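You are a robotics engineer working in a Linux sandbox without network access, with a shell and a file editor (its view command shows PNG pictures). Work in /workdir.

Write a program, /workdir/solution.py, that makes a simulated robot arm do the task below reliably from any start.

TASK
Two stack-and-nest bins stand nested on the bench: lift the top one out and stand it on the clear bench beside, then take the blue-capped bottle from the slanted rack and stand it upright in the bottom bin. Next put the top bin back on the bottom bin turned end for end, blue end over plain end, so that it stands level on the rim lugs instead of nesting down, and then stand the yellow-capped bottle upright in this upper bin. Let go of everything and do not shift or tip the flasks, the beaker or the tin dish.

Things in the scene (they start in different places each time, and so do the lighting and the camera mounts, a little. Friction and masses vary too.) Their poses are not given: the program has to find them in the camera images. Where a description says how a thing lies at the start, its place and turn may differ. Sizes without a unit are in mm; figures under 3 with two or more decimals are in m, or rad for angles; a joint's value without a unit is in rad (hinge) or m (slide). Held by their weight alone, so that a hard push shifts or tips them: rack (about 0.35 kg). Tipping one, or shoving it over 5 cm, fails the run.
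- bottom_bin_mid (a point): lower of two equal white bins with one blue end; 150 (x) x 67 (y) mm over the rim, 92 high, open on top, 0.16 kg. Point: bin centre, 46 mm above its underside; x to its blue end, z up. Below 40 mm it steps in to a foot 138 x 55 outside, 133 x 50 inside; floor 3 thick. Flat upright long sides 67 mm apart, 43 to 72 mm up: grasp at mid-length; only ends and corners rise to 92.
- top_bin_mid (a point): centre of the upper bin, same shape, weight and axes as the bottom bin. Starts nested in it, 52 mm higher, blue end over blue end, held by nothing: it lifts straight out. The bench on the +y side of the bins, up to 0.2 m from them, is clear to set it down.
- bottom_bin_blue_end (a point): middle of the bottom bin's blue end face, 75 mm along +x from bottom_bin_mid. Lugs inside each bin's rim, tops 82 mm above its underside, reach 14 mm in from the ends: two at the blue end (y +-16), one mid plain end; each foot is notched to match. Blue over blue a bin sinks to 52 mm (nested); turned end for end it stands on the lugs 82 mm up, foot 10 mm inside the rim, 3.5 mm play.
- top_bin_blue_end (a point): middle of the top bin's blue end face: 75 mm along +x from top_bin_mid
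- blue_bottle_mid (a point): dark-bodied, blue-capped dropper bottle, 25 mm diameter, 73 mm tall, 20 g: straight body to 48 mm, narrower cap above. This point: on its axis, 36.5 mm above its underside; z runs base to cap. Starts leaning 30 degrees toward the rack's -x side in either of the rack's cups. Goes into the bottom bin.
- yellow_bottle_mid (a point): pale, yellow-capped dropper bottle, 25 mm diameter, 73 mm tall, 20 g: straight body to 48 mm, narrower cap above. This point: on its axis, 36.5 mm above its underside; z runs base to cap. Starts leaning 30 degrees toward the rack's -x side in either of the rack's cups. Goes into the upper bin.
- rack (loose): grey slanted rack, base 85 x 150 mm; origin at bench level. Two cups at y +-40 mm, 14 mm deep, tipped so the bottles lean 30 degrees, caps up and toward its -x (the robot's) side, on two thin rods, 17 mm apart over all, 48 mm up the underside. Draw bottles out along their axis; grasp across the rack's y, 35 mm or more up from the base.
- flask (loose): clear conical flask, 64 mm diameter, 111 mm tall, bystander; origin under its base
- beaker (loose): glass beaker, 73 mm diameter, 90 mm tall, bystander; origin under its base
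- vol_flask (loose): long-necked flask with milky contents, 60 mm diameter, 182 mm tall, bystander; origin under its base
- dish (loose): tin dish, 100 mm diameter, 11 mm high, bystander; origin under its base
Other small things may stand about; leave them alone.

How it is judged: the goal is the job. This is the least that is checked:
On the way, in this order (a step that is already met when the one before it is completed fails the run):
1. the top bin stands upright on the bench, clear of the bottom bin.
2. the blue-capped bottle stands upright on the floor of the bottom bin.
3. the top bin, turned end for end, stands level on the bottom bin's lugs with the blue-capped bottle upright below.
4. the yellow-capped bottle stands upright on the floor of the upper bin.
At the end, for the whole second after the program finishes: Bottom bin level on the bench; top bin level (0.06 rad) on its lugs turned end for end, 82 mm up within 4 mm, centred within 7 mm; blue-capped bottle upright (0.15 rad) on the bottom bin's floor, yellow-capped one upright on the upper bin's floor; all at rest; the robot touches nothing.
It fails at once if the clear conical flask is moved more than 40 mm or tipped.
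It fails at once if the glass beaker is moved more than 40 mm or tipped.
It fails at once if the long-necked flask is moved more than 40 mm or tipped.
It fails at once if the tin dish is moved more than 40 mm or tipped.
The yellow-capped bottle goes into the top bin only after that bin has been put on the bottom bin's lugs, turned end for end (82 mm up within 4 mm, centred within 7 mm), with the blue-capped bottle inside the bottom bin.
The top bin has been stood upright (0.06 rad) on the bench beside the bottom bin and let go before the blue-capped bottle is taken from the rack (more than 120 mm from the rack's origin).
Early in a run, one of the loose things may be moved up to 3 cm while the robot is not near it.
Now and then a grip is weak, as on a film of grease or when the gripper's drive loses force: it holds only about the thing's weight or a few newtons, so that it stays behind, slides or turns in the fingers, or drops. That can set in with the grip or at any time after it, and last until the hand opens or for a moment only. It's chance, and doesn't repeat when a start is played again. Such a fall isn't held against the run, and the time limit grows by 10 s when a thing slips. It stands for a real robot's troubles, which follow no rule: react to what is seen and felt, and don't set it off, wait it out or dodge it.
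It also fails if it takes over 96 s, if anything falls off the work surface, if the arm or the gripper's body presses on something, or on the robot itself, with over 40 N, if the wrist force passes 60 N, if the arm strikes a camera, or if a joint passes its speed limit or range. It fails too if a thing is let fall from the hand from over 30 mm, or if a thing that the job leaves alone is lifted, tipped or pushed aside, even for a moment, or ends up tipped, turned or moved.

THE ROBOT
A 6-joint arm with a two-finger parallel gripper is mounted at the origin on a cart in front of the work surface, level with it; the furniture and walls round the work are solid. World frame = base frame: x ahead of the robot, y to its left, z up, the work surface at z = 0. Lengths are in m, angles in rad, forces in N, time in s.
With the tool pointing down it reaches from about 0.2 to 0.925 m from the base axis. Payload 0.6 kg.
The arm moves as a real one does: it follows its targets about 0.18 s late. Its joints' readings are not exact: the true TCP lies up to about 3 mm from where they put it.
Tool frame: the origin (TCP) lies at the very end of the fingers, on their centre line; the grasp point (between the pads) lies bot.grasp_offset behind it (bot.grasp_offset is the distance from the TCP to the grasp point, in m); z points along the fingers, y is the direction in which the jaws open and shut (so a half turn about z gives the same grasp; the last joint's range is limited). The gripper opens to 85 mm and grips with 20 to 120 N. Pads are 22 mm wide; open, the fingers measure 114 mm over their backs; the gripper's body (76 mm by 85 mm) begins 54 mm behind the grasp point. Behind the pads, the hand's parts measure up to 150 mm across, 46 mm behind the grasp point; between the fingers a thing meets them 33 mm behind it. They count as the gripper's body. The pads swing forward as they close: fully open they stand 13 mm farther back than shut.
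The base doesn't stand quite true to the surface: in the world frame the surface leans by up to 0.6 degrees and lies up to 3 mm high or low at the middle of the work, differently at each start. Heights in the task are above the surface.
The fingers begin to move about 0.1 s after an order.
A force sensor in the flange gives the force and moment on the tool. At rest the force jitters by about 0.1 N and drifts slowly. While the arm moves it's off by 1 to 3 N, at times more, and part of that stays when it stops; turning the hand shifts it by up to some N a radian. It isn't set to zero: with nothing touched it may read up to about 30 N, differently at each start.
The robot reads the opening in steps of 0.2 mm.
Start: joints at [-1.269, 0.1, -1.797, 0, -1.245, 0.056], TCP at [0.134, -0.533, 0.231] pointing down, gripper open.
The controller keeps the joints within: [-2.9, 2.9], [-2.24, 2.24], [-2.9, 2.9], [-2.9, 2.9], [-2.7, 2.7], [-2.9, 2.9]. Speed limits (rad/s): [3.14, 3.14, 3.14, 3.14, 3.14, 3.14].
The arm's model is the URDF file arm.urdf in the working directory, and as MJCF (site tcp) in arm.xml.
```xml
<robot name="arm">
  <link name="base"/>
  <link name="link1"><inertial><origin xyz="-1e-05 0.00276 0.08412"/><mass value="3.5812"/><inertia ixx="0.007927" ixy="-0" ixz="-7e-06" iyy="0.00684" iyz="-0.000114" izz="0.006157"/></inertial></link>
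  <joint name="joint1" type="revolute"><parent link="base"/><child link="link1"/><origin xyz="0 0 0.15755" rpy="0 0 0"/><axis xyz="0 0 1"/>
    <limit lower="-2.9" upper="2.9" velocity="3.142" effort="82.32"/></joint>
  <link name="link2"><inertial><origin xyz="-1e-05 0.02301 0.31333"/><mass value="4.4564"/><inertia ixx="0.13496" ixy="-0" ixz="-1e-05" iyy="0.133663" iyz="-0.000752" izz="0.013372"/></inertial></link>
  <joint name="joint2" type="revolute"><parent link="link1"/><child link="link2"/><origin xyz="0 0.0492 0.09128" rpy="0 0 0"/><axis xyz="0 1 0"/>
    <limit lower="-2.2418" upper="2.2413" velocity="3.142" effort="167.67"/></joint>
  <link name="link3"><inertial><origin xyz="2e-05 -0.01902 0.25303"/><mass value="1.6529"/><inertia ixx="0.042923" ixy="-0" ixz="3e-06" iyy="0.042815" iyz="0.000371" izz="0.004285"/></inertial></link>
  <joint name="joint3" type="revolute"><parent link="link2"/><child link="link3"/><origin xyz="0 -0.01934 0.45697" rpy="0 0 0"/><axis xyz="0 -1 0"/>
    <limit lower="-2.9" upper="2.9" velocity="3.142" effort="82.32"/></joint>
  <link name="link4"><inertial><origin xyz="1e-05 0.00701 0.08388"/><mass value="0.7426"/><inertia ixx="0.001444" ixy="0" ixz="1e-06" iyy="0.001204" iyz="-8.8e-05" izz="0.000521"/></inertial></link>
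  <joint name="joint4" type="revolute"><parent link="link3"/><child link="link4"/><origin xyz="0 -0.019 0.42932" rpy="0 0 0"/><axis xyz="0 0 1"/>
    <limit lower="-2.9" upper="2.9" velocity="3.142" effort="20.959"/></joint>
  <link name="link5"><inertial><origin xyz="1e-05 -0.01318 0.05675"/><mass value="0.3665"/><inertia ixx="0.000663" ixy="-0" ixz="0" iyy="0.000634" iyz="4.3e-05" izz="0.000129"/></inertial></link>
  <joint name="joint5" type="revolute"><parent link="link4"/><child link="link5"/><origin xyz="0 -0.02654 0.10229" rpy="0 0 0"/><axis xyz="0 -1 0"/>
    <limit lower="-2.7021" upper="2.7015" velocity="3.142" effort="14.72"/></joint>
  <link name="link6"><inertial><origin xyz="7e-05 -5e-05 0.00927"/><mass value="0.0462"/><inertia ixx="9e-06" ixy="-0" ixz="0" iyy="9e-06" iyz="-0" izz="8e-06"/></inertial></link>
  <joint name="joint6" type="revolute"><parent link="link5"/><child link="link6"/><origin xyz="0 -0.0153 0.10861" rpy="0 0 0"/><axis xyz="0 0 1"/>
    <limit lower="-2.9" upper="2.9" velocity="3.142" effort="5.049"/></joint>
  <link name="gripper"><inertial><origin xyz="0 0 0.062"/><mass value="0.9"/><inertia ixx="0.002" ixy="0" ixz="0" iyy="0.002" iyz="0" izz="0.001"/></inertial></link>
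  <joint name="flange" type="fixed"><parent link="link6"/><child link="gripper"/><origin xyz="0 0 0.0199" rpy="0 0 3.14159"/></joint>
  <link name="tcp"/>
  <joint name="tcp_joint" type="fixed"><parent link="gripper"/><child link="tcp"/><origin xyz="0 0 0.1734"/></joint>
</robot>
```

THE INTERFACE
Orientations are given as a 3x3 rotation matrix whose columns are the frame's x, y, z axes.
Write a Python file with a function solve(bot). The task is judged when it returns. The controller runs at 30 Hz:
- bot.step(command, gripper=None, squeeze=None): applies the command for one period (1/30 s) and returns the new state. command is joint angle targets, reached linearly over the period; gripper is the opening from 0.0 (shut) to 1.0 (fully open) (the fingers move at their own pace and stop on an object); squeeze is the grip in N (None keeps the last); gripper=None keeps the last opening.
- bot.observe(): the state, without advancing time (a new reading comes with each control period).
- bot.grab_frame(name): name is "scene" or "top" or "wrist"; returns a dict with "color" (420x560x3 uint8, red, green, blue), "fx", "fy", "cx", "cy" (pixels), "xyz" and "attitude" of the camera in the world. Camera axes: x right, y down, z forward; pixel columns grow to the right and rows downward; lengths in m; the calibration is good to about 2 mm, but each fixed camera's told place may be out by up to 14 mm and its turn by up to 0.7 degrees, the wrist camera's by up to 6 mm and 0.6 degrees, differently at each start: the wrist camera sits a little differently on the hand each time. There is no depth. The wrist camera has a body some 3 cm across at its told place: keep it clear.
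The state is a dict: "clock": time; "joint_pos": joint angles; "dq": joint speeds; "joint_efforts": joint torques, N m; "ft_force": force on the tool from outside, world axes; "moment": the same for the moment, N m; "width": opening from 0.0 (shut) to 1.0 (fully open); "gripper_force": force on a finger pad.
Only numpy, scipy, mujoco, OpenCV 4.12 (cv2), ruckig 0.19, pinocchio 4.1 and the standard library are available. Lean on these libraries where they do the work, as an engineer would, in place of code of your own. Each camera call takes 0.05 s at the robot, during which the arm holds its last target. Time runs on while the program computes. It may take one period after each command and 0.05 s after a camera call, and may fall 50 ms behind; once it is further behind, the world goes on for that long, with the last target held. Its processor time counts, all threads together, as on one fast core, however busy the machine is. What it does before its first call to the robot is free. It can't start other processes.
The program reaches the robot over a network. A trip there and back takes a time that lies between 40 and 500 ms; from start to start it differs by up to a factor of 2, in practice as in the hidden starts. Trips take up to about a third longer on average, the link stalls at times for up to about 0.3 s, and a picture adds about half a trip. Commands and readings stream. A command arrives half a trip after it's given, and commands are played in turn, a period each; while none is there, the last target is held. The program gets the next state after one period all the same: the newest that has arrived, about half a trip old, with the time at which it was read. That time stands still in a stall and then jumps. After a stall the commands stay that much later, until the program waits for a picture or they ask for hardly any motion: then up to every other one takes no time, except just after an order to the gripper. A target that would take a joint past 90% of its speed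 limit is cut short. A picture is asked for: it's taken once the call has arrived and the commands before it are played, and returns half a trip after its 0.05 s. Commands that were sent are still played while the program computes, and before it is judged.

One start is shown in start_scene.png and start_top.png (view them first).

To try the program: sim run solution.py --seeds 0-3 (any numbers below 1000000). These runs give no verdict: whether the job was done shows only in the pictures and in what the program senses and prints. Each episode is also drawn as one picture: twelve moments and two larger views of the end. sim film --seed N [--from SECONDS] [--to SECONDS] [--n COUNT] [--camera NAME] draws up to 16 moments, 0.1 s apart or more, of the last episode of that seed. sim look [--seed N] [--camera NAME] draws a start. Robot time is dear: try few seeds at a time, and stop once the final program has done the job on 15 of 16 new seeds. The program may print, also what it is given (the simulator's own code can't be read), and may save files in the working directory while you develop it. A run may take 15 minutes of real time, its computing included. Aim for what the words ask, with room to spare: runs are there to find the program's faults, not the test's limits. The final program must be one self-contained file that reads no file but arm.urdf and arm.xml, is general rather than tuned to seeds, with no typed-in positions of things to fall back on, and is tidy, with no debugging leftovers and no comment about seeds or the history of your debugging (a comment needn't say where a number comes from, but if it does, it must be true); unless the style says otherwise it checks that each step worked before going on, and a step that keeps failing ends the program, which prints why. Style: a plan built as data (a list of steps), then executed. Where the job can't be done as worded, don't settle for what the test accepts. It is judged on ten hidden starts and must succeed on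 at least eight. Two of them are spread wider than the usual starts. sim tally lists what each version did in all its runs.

View /workdir/start_scene.png

View /workdir/start_top.png

```bash
cd /workdir; ls -la; cat arm.xml; sim --help; nproc; python3 --version
```

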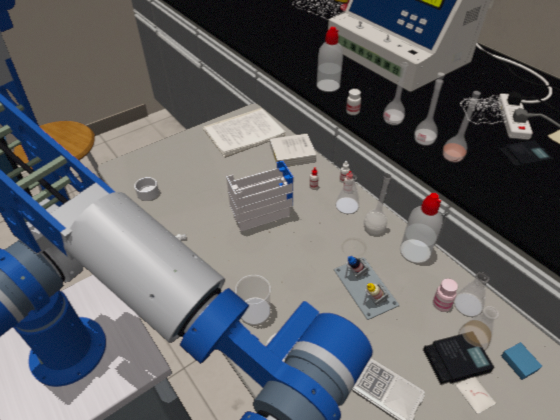

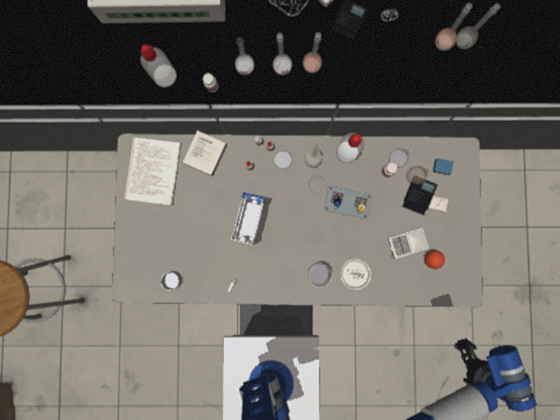

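```text
total 756
drwxr-xr-x  3 agent agent   4096 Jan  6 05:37 .
drwxr-xr-x 23 root  root    4096 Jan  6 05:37 ..
-rw-r--r--  1 agent agent   3026 Jan  1  1970 arm.urdf
-rw-r--r--  1 agent agent   2065 Jan  1  1970 arm.xml
drwxr-xr-x  2 agent agent   4096 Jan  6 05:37 pics
-rw-r--r--  1 agent agent 372500 Jan  1  1970 start_scene.png
-rw-r--r--  1 agent agent 377386 Jan  1  1970 start_top.png
<mujoco model="arm">
  <compiler angle="radian" eulerseq="XYZ"/>
  <worldbody>
    <body name="link1" pos="0 0 0.15755" euler="0 0 0">
      <joint name="joint1" axis="0 0 1" range="-2.9 2.9" armature="1.83"/>
      <inertial pos="-1e-05 0.00276 0.08412" mass="3.5812" fullinertia="0.007927 0.00684 0.006157 -0 -7e-06 -0.000114"/>
      <body name="link2" pos="0 0.0492 0.09128" euler="0 0 0">
        <joint name="joint2" axis="0 1 0" range="-2.2418 2.2413" armature="4.4"/>
        <inertial pos="-1e-05 0.02301 0.31333" mass="4.4564" fullinertia="0.13496 0.133663 0.013372 -0 -1e-05 -0.000752"/>
        <body name="link3" pos="0 -0.01934 0.45697" euler="0 0 0">
          <joint name="joint3" axis="0 -1 0" range="-2.9 2.9" armature="1.55"/>
          <inertial pos="2e-05 -0.01902 0.25303" mass="1.6529" fullinertia="0.042923 0.042815 0.004285 -0 3e-06 0.000371"/>
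          <body name="link4" pos="0 -0.019 0.42932" euler="0 0 0">
            <joint name="joint4" axis="0 0 1" range="-2.9 2.9" armature="0.279"/>
            <inertial pos="1e-05 0.00701 0.08388" mass="0.7426" fullinertia="0.001444 0.001204 0.000521 0 1e-06 -8.8e-05"/>
            <body name="link5" pos="0 -0.02654 0.10229" euler="0 0 0">
              <joint name="joint5" axis="0 -1 0" range="-2.7021 2.7015" armature="0.238"/>
              <inertial pos="1e-05 -0.01318 0.05675" mass="0.3665" fullinertia="0.000663 0.000634 0.000129 -0 0 4.3e-05"/>
              <body name="link6" pos="0 -0.0153 0.10861" euler="0 0 0">
                <joint name="joint6" axis="0 0 1" range="-2.9 2.9" armature="0.00859"/>
                <inertial pos="7e-05 -5e-05 0.00927" mass="0.0462" fullinertia="9e-06 9e-06 8e-06 -0 0 -0"/>
                <body name="gripper" pos="0 0 0.0199" euler="0 0 3.14159">
                  <inertial pos="0 0 0.062" mass="0.9" diaginertia="0.002 0.002 0.001"/>
                  <site name="tcp" pos="0 0 0.1734"/>
                </body>
              </body>
            </body>
          </body>
        </body>
      </body>
    </body>
  </worldbody>
</mujoco>usage: sim [-h] {run,look,film,tally} ...

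positional arguments:
  {run,look,film,tally}

options:
  -h, --help            show this help message and exit
4
Python 3.13.15
```

```bash
cd /workdir; for c in run look film tally; do sim $c --help; done; ls pics; python3 -c "
import cv2
for n in ['top','scene']:
    im=cv2.imread(f'start_{n}.png'); print(im.shape)
im=cv2.imread('start_top.png')[120:320,200:440]
cv2.imwrite('/tmp/a.png',cv2.resize(im,None,fx=5,fy=5,interpolation=cv2.INTER_CUBIC))
im=cv2.imread('start_scene.png')[140:340,200:440]
cv2.imwrite('/tmp/b.png',cv2.resize(im,None,fx=5,fy=5,interpolation=cv2.INTER_CUBIC))
"
```

View /tmp/a.png

View /tmp/b.png

```text
usage: sim run [-h] [--seeds SEEDS] [--film] program

positional arguments:
  program

options:
  -h, --help     show this help message and exit
  --seeds SEEDS
  --film
usage: sim look [-h] [--seed SEED] [--camera CAMERA]

options:
  -h, --help       show this help message and exit
  --seed SEED
  --camera CAMERA
usage: sim film [-h] [--seed SEED] [--from START] [--to STOP] [--n N]
                [--camera CAMERA]

options:
  -h, --help       show this help message and exit
  --seed SEED
  --from START
  --to STOP
  --n N
  --camera CAMERA
usage: sim tally [-h] [program]

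positional arguments:
  program

options:
  -h, --help  show this help message and exit
(420, 560, 3)
(420, 560, 3)
```

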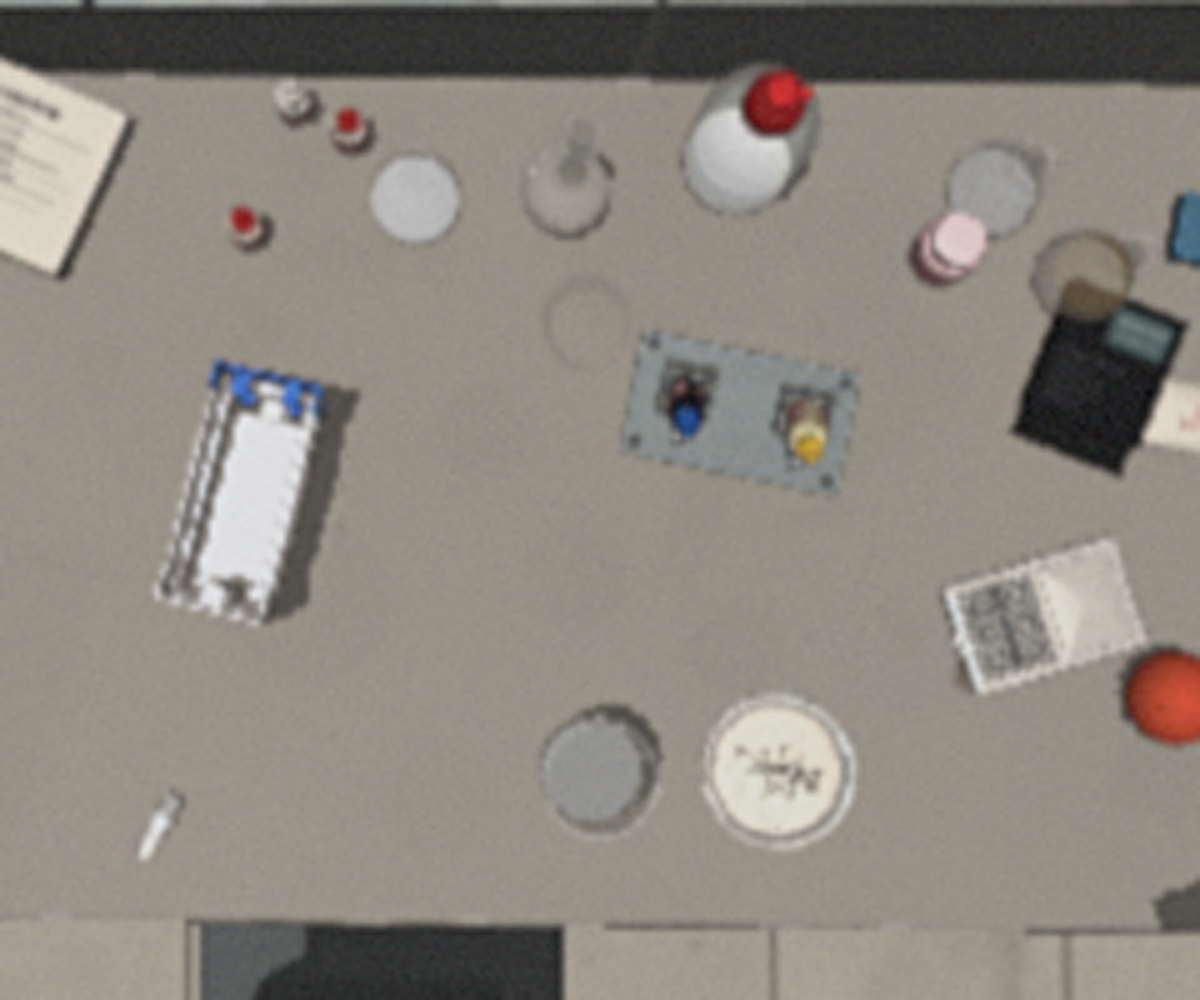

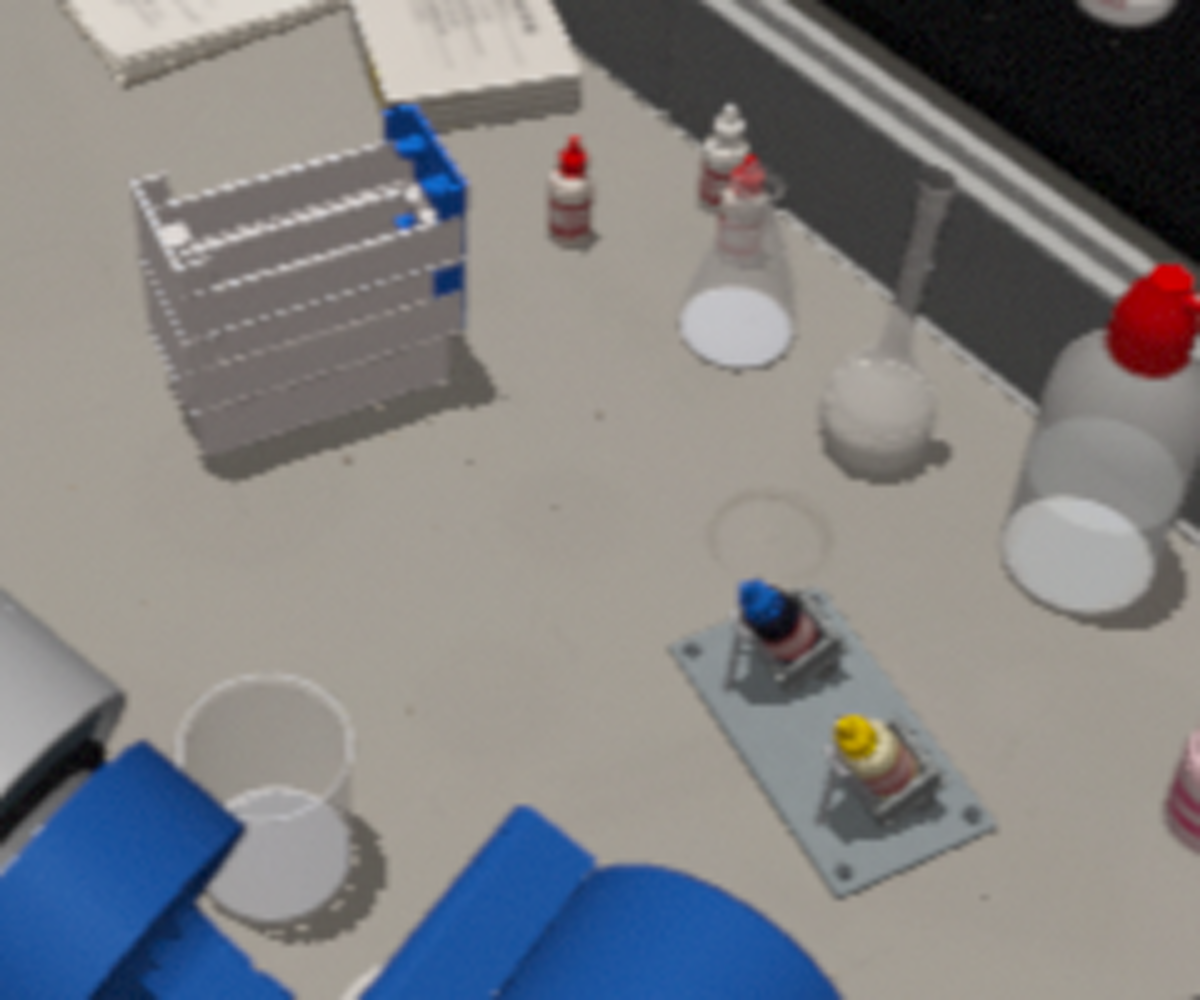

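```bash
cd /workdir; for s in 1 2 3 4 5 6 7 8 9 10 11 12; do sim look --seed $s --camera top; done; sim look --seed 1 --camera wrist; sim look --seed 1; ls pics
```

```text
picture: /workdir/pics/look_1.png
picture: /workdir/pics/look_2.png
picture: /workdir/pics/look_3.png
picture: /workdir/pics/look_4.png
picture: /workdir/pics/look_5.png
picture: /workdir/pics/look_6.png
picture: /workdir/pics/look_7.png
picture: /workdir/pics/look_8.png
picture: /workdir/pics/look_9.png
picture: /workdir/pics/look_10.png
picture: /workdir/pics/look_11.png
picture: /workdir/pics/look_12.png
picture: /workdir/pics/look_13.png
picture: /workdir/pics/look_14.png
look_1.png
look_10.png
look_11.png
look_12.png
look_13.png
look_14.png
look_2.png
look_3.png
look_4.png
look_5.png
look_6.png
look_7.png
look_8.png
look_9.png
```

```bash
cd /workdir; python3 -c "
import cv2,numpy as np
ims=[cv2.imread(f'pics/look_{i}.png') for i in range(1,15)]
print([i.shape for i in ims])
c=[cv2.resize(i[110:330,100:500],None,fx=1.5,fy=1.5,interpolation=cv2.INTER_CUBIC) for i in ims[:12]]
cv2.imwrite('/tmp/a.png',np.vstack([np.hstack(c[i:i+3]) for i in range(0,12,3)]))
"
```

View /tmp/a.png

View /workdir/pics/look_13.png

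View /workdir/pics/look_14.png

```text
[(420, 560, 3), (420, 560, 3), (420, 560, 3), (420, 560, 3), (420, 560, 3), (420, 560, 3), (420, 560, 3), (420, 560, 3), (420, 560, 3), (420, 560, 3), (420, 560, 3), (420, 560, 3), (420, 560, 3), (420, 560, 3)]
```

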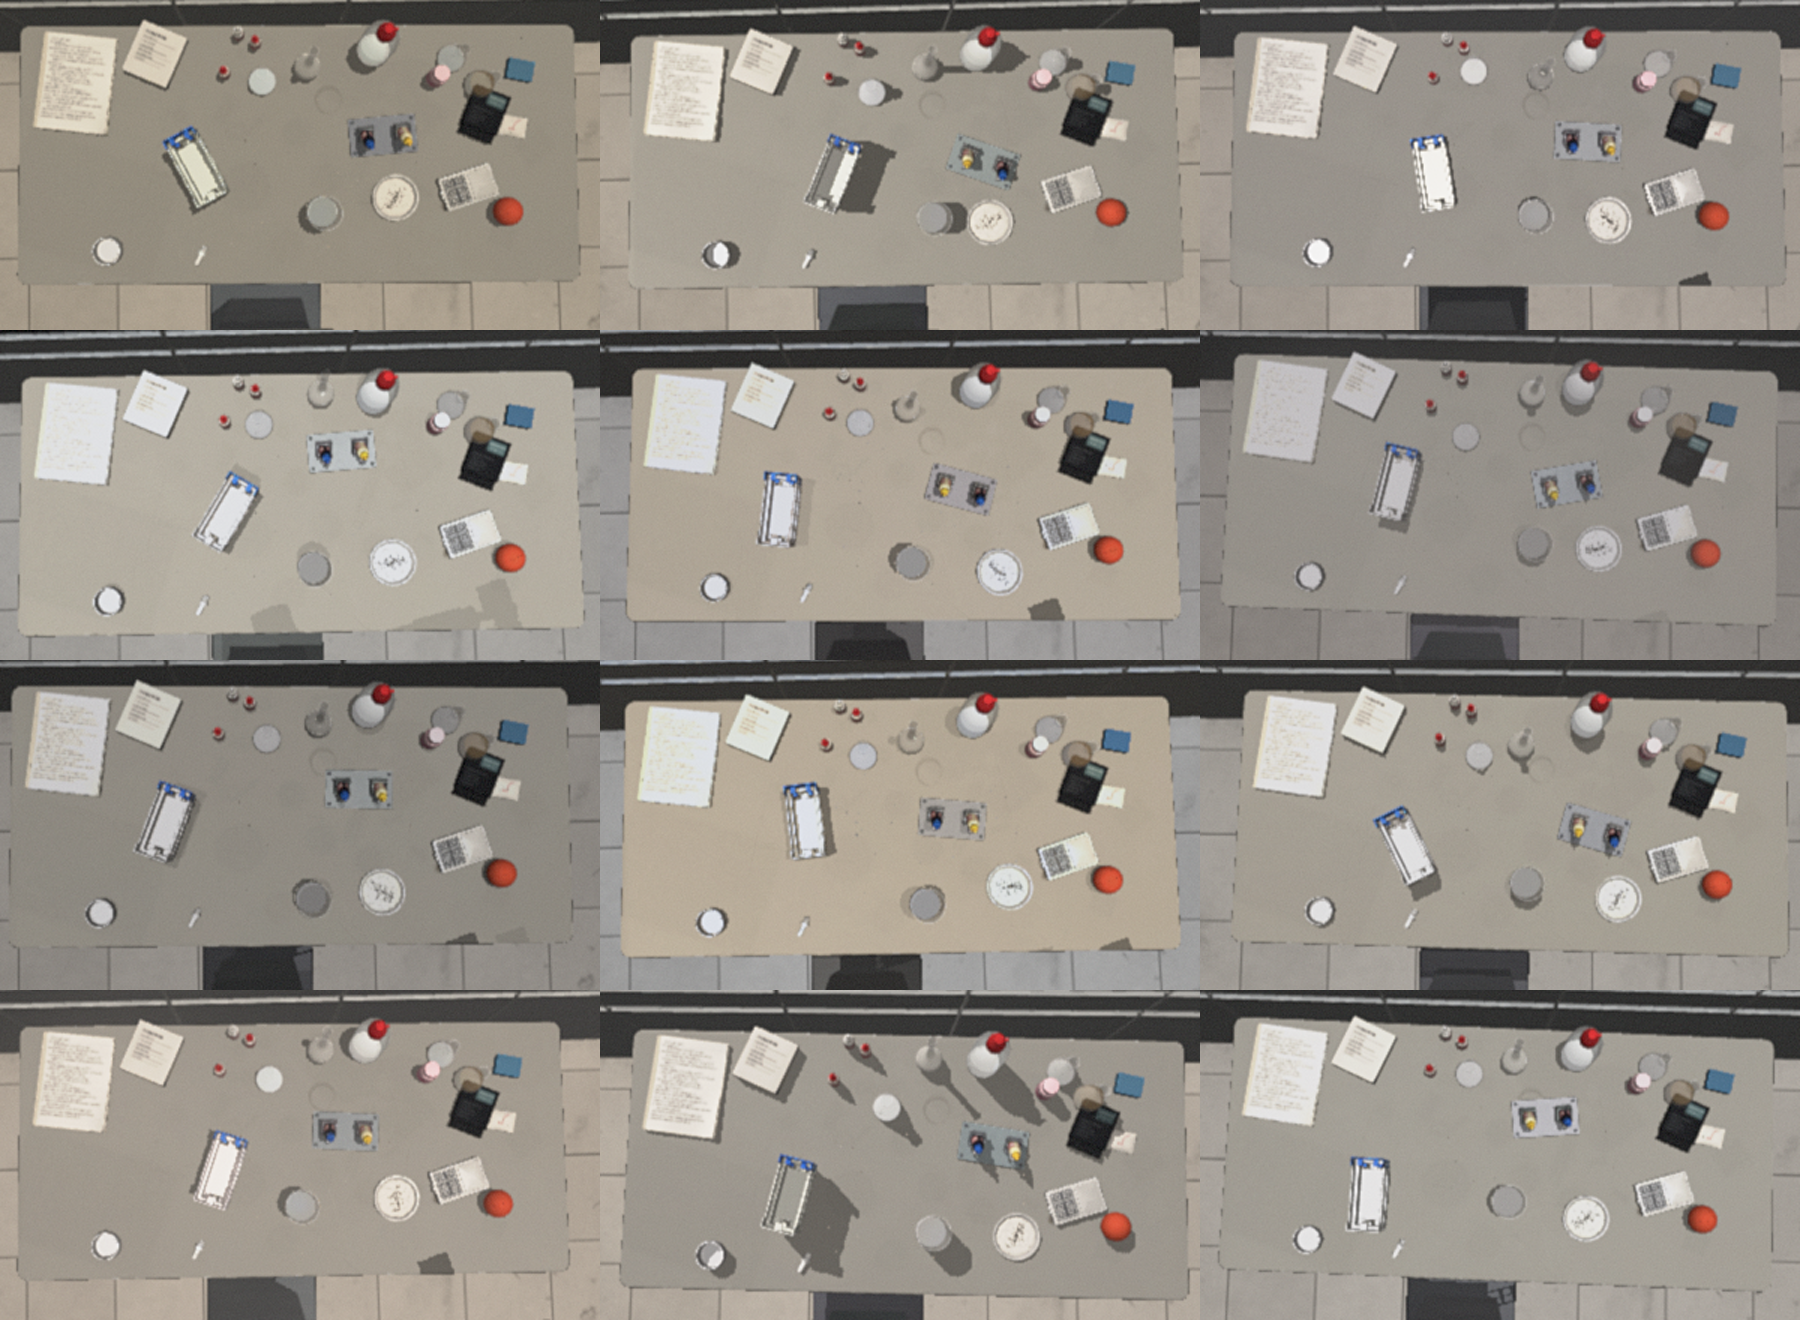

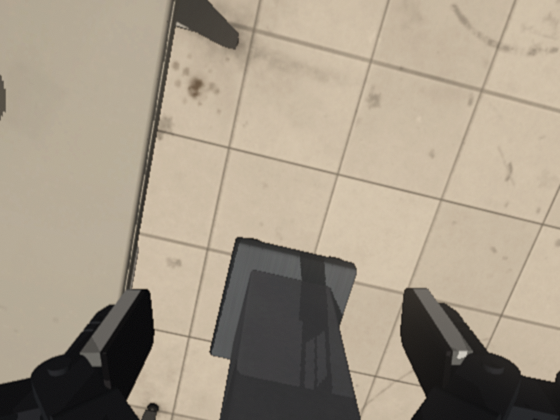

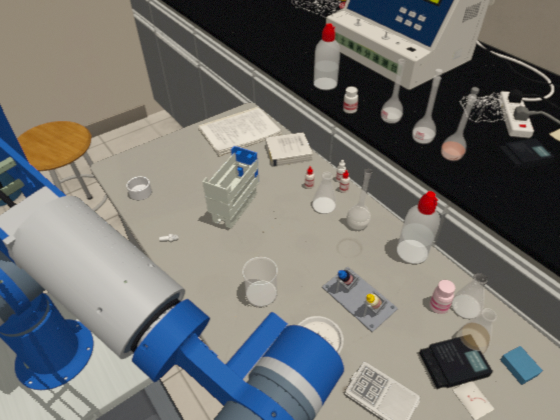

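```bash
mkdir -p /workdir/dev /workdir/data; cd /workdir; cat > dev/probe0.py <<'E'
import numpy as np, mujoco, time, pickle
np.set_printoptions(precision=4,suppress=True)
def solve(bot):
    m=mujoco.MjModel.from_xml_path('arm.xml'); d=mujoco.MjData(m)
    s=bot.observe(); print(s, bot.grasp_offset, [a for a in dir(bot) if not a.startswith('_')])
    d.qpos[:]=s['joint_pos']; mujoco.mj_kinematics(m,d)
    p=d.site_xpos[0].copy(); R=d.site_xmat[0].reshape(3,3).copy(); print(p,R)
    out={}
    for n in ['top','scene','wrist']:
        f=bot.grab_frame(n); out[n]=f
        print(n,{k:v for k,v in f.items() if k!='color'}, bot.observe()['clock'])
    print('cam in tool',R.T@(np.array(f['xyz'])-p), R.T@np.array(f['attitude']))
    q=np.array(s['joint_pos'])
    for i in range(40):
        s=bot.step(q,gripper=0.0); print(round(s['clock'],3),round(s['width'],3),round(s['gripper_force'],1),s['ft_force'])
    pickle.dump(out,open('data/probe0.pkl','wb'))
E
sim run dev/probe0.py --seeds 1; ls data pics
```

```text
seed 1: ran (3.12 s)
  peaks (forces smoothed over 0.04 s; joint_speed as a share of its limit): {'wrist_N': 0.07, 'joint_speed': 0.0}
  printed:
    {'clock': 0.0, 'joint_pos': array([-1.2686,  0.0998, -1.7984,  0.0001, -1.2447,  0.0564]), 'dq': array([-0.0001, -0.0001, -0.0009,  0.0002,  0.    ,  0.001 ]), 'joint_efforts': array([  0.1499, -18.9566,  13.991 ,  -0.4517,   0.0241,   0.0159]), 'ft_force': array([  2.0232, -13.2576,  -5.9671]), 'moment': array([ 0.0399, -0.0089,  0.0478]), 'gripper_force': 0.0, 'width': 0.9991803278688525} 0.0187 ['PlanningError', 'grab_frame', 'grasp_offset', 'observe', 'step']
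    [ 0.1337 -0.5328  0.2306] [[ 0.2433 -0.9699 -0.0004]
     [-0.9699 -0.2433  0.0013]
     [-0.0014  0.     -1.    ]]
    top {'fx': 418.9242533088279, 'fy': 418.9242533088279, 'cx': 284.4628273208167, 'cy': 214.29877925294107, 'xyz': array([ 0.4768, -0.0207,  1.3899]), 'attitude': array([[-0.019 , -0.9992,  0.0342],
           [-0.9998,  0.019 , -0.0018],
           [ 0.0012, -0.0342, -0.9994]])} 0.1167
    scene {'fx': 448.87069597089754, 'fy': 448.87069597089754, 'cx': 284.9590371629386, 'cy': 208.55758229001256, 'xyz': array([ 0.1284, -0.6217,  0.8496]), 'attitude': array([[ 0.798 , -0.4376,  0.4144],
           [-0.6026, -0.5679,  0.5607],
           [-0.01  , -0.6971, -0.7169]])} 0.2583
    wrist {'fx': 422.4508953689052, 'fy': 422.4508953689052, 'cx': 279.3905585384804, 'cy': 207.14372336208604, 'xyz': array([ 0.156 , -0.6035,  0.3732]), 'attitude': array([[-0.9698, -0.233 , -0.0716],
           [-0.2437,  0.9276,  0.283 ],
           [ 0.0005,  0.2919, -0.9565]])} 0.4083
    cam in tool [ 0.0738 -0.0044 -0.1426] [[ 0.0004 -0.9569 -0.2905]
     [ 1.      0.0003  0.0005]
     [-0.0004 -0.2905  0.9569]]
    0.442 0.999 0.0 [  1.9372 -13.4647  -6.0324]
    0.467 0.999 0.0 [  2.0046 -13.0087  -5.7406]
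    0.508 0.999 0.0 [  2.1528 -12.9384  -5.7175]
    0.542 0.999 0.0 [  2.1551 -12.9741  -6.0364]
    0.567 0.999 0.0 [  2.0988 -13.1588  -5.9127]
    0.6 0.959 0.0 [  2.0398 -13.3973  -5.9767]
    0.633 0.91 0.0 [  2.0012 -13.0309  -6.1711]
    0.675 0.843 0.0 [  1.8498 -13.1565  -6.1724]
    0.7 0.803 0.0 [  2.1349 -12.9059  -6.0478]
    0.733 0.749 0.0 [  1.9982 -13.1419  -6.0631]
    0.767 0.692 0.0 [  2.1864 -13.0784  -5.9731]
    0.8 0.633 0.0 [  2.1182 -13.1611  -6.0707]
    0.833 0.574 0.0 [  1.9956 -13.0887  -5.8829]
    0.867 0.514 0.0 [  2.1329 -13.2241  -5.9651]
    0.908 0.439 0.0 [  2.1521 -13.0586  -6.32  ]
    0.933 0.393 0.0 [  1.8644 -12.8437  -6.085 ]
    0.967 0.331 0.0 [  1.9325 -12.9708  -6.0327]
    1.0 0.267 0.0 [  2.0002 -13.1811  -5.7597]
    1.033 0.205 0.0 [  2.0089 -13.2263  -6.0191]
    1.067 0.143 0.0 [  2.127  -13.1398  -6.1148]
    1.1 0.083 0.0 [  1.8907 -13.2648  -6.0114]
    1.142 0.013 0.0 [  1.7785 -13.2697  -6.3543]
    1.175 0.0 0.0 [  1.8861 -12.8123  -6.0698]
    1.2 0.0 0.0 [  1.8249 -13.0677  -6.1217]
    1.233 0.0 0.0 [  1.8081 -13.2329  -6.1837]
    1.267 0.0 0.0 [  1.9276 -13.3515  -5.6348]
    1.3 0.0 0.0 [  2.01   -13.391   -6.0171]
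    1.333 0.0 0.0 [  1.9421 -13.0363  -6.0106]
    1.367 0.0 0.0 [  1.7654 -13.2764  -5.9081]
    1.408 0.0 0.0 [  2.0002 -13.0838  -6.0504]
    1.433 0.0 0.0 [  2.356  -13.0639  -6.2108]
    1.467 0.0 0.0 [  2.1636 -12.9764  -5.9686]
    1.467 0.0 0.0 [  2.1636 -12.9764  -5.9686]
    1.533 0.0 0.0 [  1.8707 -13.1024  -5.8499]
    1.575 0.0 0.0 [  2.1958 -13.1416  -6.1394]
    1.6 0.0 0.0 [  1.8135 -13.3293  -6.1056]
    1.633 0.0 0.0 [  2.0314 -12.7789  -5.9248]
    1.667 0.0 0.0 [  2.1658 -13.1927  -5.9636]
    1.708 0.0 0.0 [  2.0774 -13.1336  -6.1394]
    1.733 0.0 0.0 [  2.228  -12.9526  -5.8706]
seed 1 drawn, picture: /workdir/pics/film_1_1.png
1 run
data:
probe0.pkl

pics:
film_1_1.png
look_1.png
look_10.png
look_11.png
look_12.png
look_13.png
look_14.png
look_2.png
look_3.png
look_4.png
look_5.png
look_6.png
look_7.png
look_8.png
look_9.png
```

```bash
cd /workdir; cat > dev/probe1.py <<'E'
import numpy as np, mujoco, time, pickle, cv2, os
from scipy.spatial.transform import Rotation as Rot
np.set_printoptions(precision=4,suppress=True)
m=mujoco.MjModel.from_xml_path('arm.xml'); d=mujoco.MjData(m)
def fk(q):
    d.qpos[:]=q; mujoco.mj_kinematics(m,d); return d.site_xpos[0].copy(), d.site_xmat[0].reshape(3,3).copy()
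def ik(p,R,q):
    q=np.array(q); J=np.zeros((6,6))
    for i in range(100):
        a,B=fk(q); e=np.r_[p-a,Rot.from_matrix(R@B.T).as_rotvec()]
        if np.abs(e).max()<1e-6: break
        mujoco.mj_comPos(m,d); mujoco.mj_jacSite(m,d,J[:3],J[3:],0)
        dq=np.linalg.solve(J.T@J+1e-5*np.eye(6),J.T@e); q+=dq*min(1,0.3/np.abs(dq).max())
    return q
def down(yaw,tilt=0): return Rot.from_euler('z',yaw).as_matrix()@Rot.from_euler('y',-tilt).as_matrix()@np.diag([1.,-1,-1])
def back(f,u,v,z):
    r=np.array(f['attitude'])@[(u-f['cx'])/f['fx'],(v-f['cy'])/f['fy'],1]; return f['xyz']+r*(z-f['xyz'][2])/r[2]
def solve(bot):
    log=[]; tr=[]
    st={'q':np.array(bot.observe()['joint_pos'])}
    def snap(n,tag):
        f=bot.grab_frame(n); f['state']=bot.observe(); f['tag']=tag; f['cam']=n; log.append(f); return f
    def go(p,R,g=None,hold=12):
        q0=st['q']; s=q0.copy(); s[5]=np.arctan2(p[1],p[0])-np.arctan2(R[1,0],R[0,0]); s[0]=np.arctan2(p[1],p[0]); s[5]=(s[5]+np.pi)%(2*np.pi)-np.pi
        q1=ik(np.array(p),R,s); assert np.abs(q1).max()<2.9,q1
        n=int(30*max(0.7,np.abs(q1-q0).max()*1.875/2.0))
        for i in range(1,n+1+hold):
            t=min(1,i/n); c=q0+(q1-q0)*(10*t**3-15*t**4+6*t**5); tr.append((c,bot.step(c,gripper=g)))
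        st['q']=q1
    f=snap('top','top'); snap('scene','scene'); snap('wrist','start')
    hsv=cv2.cvtColor(f['color'],cv2.COLOR_RGB2HSV)
    def blobs(mask):
        n,l,s,c=cv2.connectedComponentsWithStats(cv2.dilate(mask,np.ones((3,3),np.uint8)))
        return [(c[i],np.argwhere((l==i)&(mask>0))[:,::-1]) for i in range(1,n) if 150<c[i][1]<290 and 180<c[i][0]<400]
    B=blobs(cv2.inRange(hsv,(103,130,70),(120,255,255))); Y=blobs(cv2.inRange(hsv,(20,130,110),(35,255,255)))
    B.sort(key=lambda b:-len(b[1])); Y.sort(key=lambda b:-len(b[1]))
    print([(b[0],len(b[1])) for b in B],[(b[0],len(b[1])) for b in Y])
    y=back(f,*Y[0][0],0.07)
    bc=min(B,key=lambda b:np.linalg.norm(b[0]-Y[0][0])); b=back(f,*bc[0],0.07)
    pts=np.array([back(f,*u,0.138) for x in B if np.linalg.norm(x[0]-Y[0][0])>50 for u in x[1]])
    e=pts.mean(0); a=np.linalg.svd(pts[:,:2]-e[:2])[2][1]; a*=np.sign(a[0]); yaw=np.arctan2(a[1],a[0]); c=e[:2]-0.069*a
    print(c,yaw,y,b)
    ax=np.r_[a,0]; ay=np.array([-a[1],a[0],0]); C=np.r_[c,0]; Z=np.array([0,0,1.])
    go(fk(st['q'])[0]+[0,0,0.1],fk(st['q'])[1],hold=0)
    go(C+0.33*Z,down(yaw)); snap('wrist','b_high'); snap('top','top2'); snap('scene','scene2')
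    go(C+0.24*Z,down(yaw)); snap('wrist','b_mid')
    go(C+0.20*Z-0.04*ax,down(yaw)); snap('wrist','b_low')
    go(C+0.22*Z,down(yaw+np.pi/2)); snap('wrist','b_90')
    go(C+0.22*Z,down(yaw-np.pi/2)); snap('wrist','b_-90')
    go(C+0.20*Z+0.06*ay,down(yaw+np.pi/2,-0.6)); snap('wrist','b_side')
    go(C+0.25*Z,down(yaw+np.pi/2),hold=0)
    go(C+0.22*Z,down(yaw+(2.5 if yaw<0.3 else -2.5))); snap('wrist','b_180')
    go(C+0.25*Z,down(yaw),hold=0)
    r=(y+b)/2; v=(y-b)[:2]; v*=np.sign(v[1]); ry=np.arctan2(-v[0],v[1]); r[2]=0
    go(r+0.25*Z,down(ry)); snap('wrist','r_high')
    go(r+0.15*Z-[0.02,0,0],down(ry),g=0.55); snap('wrist','r_low')
    axis=-down(ry,np.pi/6)[:,2]
    go(b+0.07*axis,down(ry,np.pi/6)); snap('wrist','r_tilt')
    go(b+0.07*axis,down(ry,np.pi/6),g=0.0); snap('wrist','r_tilt_shut')
    go(r+0.22*Z,down(ry),hold=0,g=1.0)
    go(r+0.13*Z,down(ry+np.pi/2,-0.5)); snap('wrist','r_side')
    k=len([x for x in os.listdir('data') if x.startswith('p1_')])
    pickle.dump((log,tr),open(f'data/p1_{k}.pkl','wb'))
E
sim run dev/probe1.py --seeds 1-2; cat > dev/mont.py <<'E'
import pickle,sys,cv2,numpy as np
def mont(ims,cols=3,path='/tmp/a.png'):
    ims=list(ims)
    while len(ims)%cols: ims.append(np.zeros_like(ims[0]))
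    cv2.imwrite(path,np.vstack([np.hstack(ims[i:i+cols]) for i in range(0,len(ims),cols)])[:,:,::-1])
if __name__=='__main__':
    log=pickle.load(open(sys.argv[1],'rb'))[0]
    ims=[cv2.putText(f['color'].copy(),f"{i} {f['tag']}",(5,20),0,0.7,(255,0,0),2) for i,f in enumerate(log) if f['cam']=='wrist']
    a,b=(int(sys.argv[2]),int(sys.argv[3])) if len(sys.argv)>2 else (0,99)
    mont(ims[a:b])
E
python3 dev/mont.py data/p1_0.pkl 1 13
```

View /tmp/a.png

```text
seed 1: ran (30.22 s)
  peaks (forces smoothed over 0.04 s; joint_speed as a share of its limit): {'wrist_N': 3.5, 'joint_speed': 0.62}
  printed:
    [(array([218.9273, 201.297 ]), 66), (array([346.1569, 205.451 ]), 25)] [(array([371.48, 203.98]), 24)]
    [0.5016 0.1404] 0.4665356035912787 [ 0.5493 -0.2983  0.07  ] [ 0.5462 -0.2183  0.07  ]
seed 2: ran (28.07 s)
  peaks (forces smoothed over 0.04 s; joint_speed as a share of its limit): {'wrist_N': 2.8, 'joint_speed': 0.62}
  printed:
    [(array([367.9 , 225.62]), 24), (array([257.7381, 203.6905]), 16), (array([267.5366, 207.6829]), 14)] [(array([344.5   , 218.7391]), 20)]
    [0.5132 0.0701] -0.446664882425209 [ 0.5301 -0.2205  0.07  ] [ 0.5054 -0.295   0.07  ]
seed 1 drawn, picture: /workdir/pics/film_3_1.png
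seed 2 drawn, picture: /workdir/pics/film_3_2.png
2 run
```

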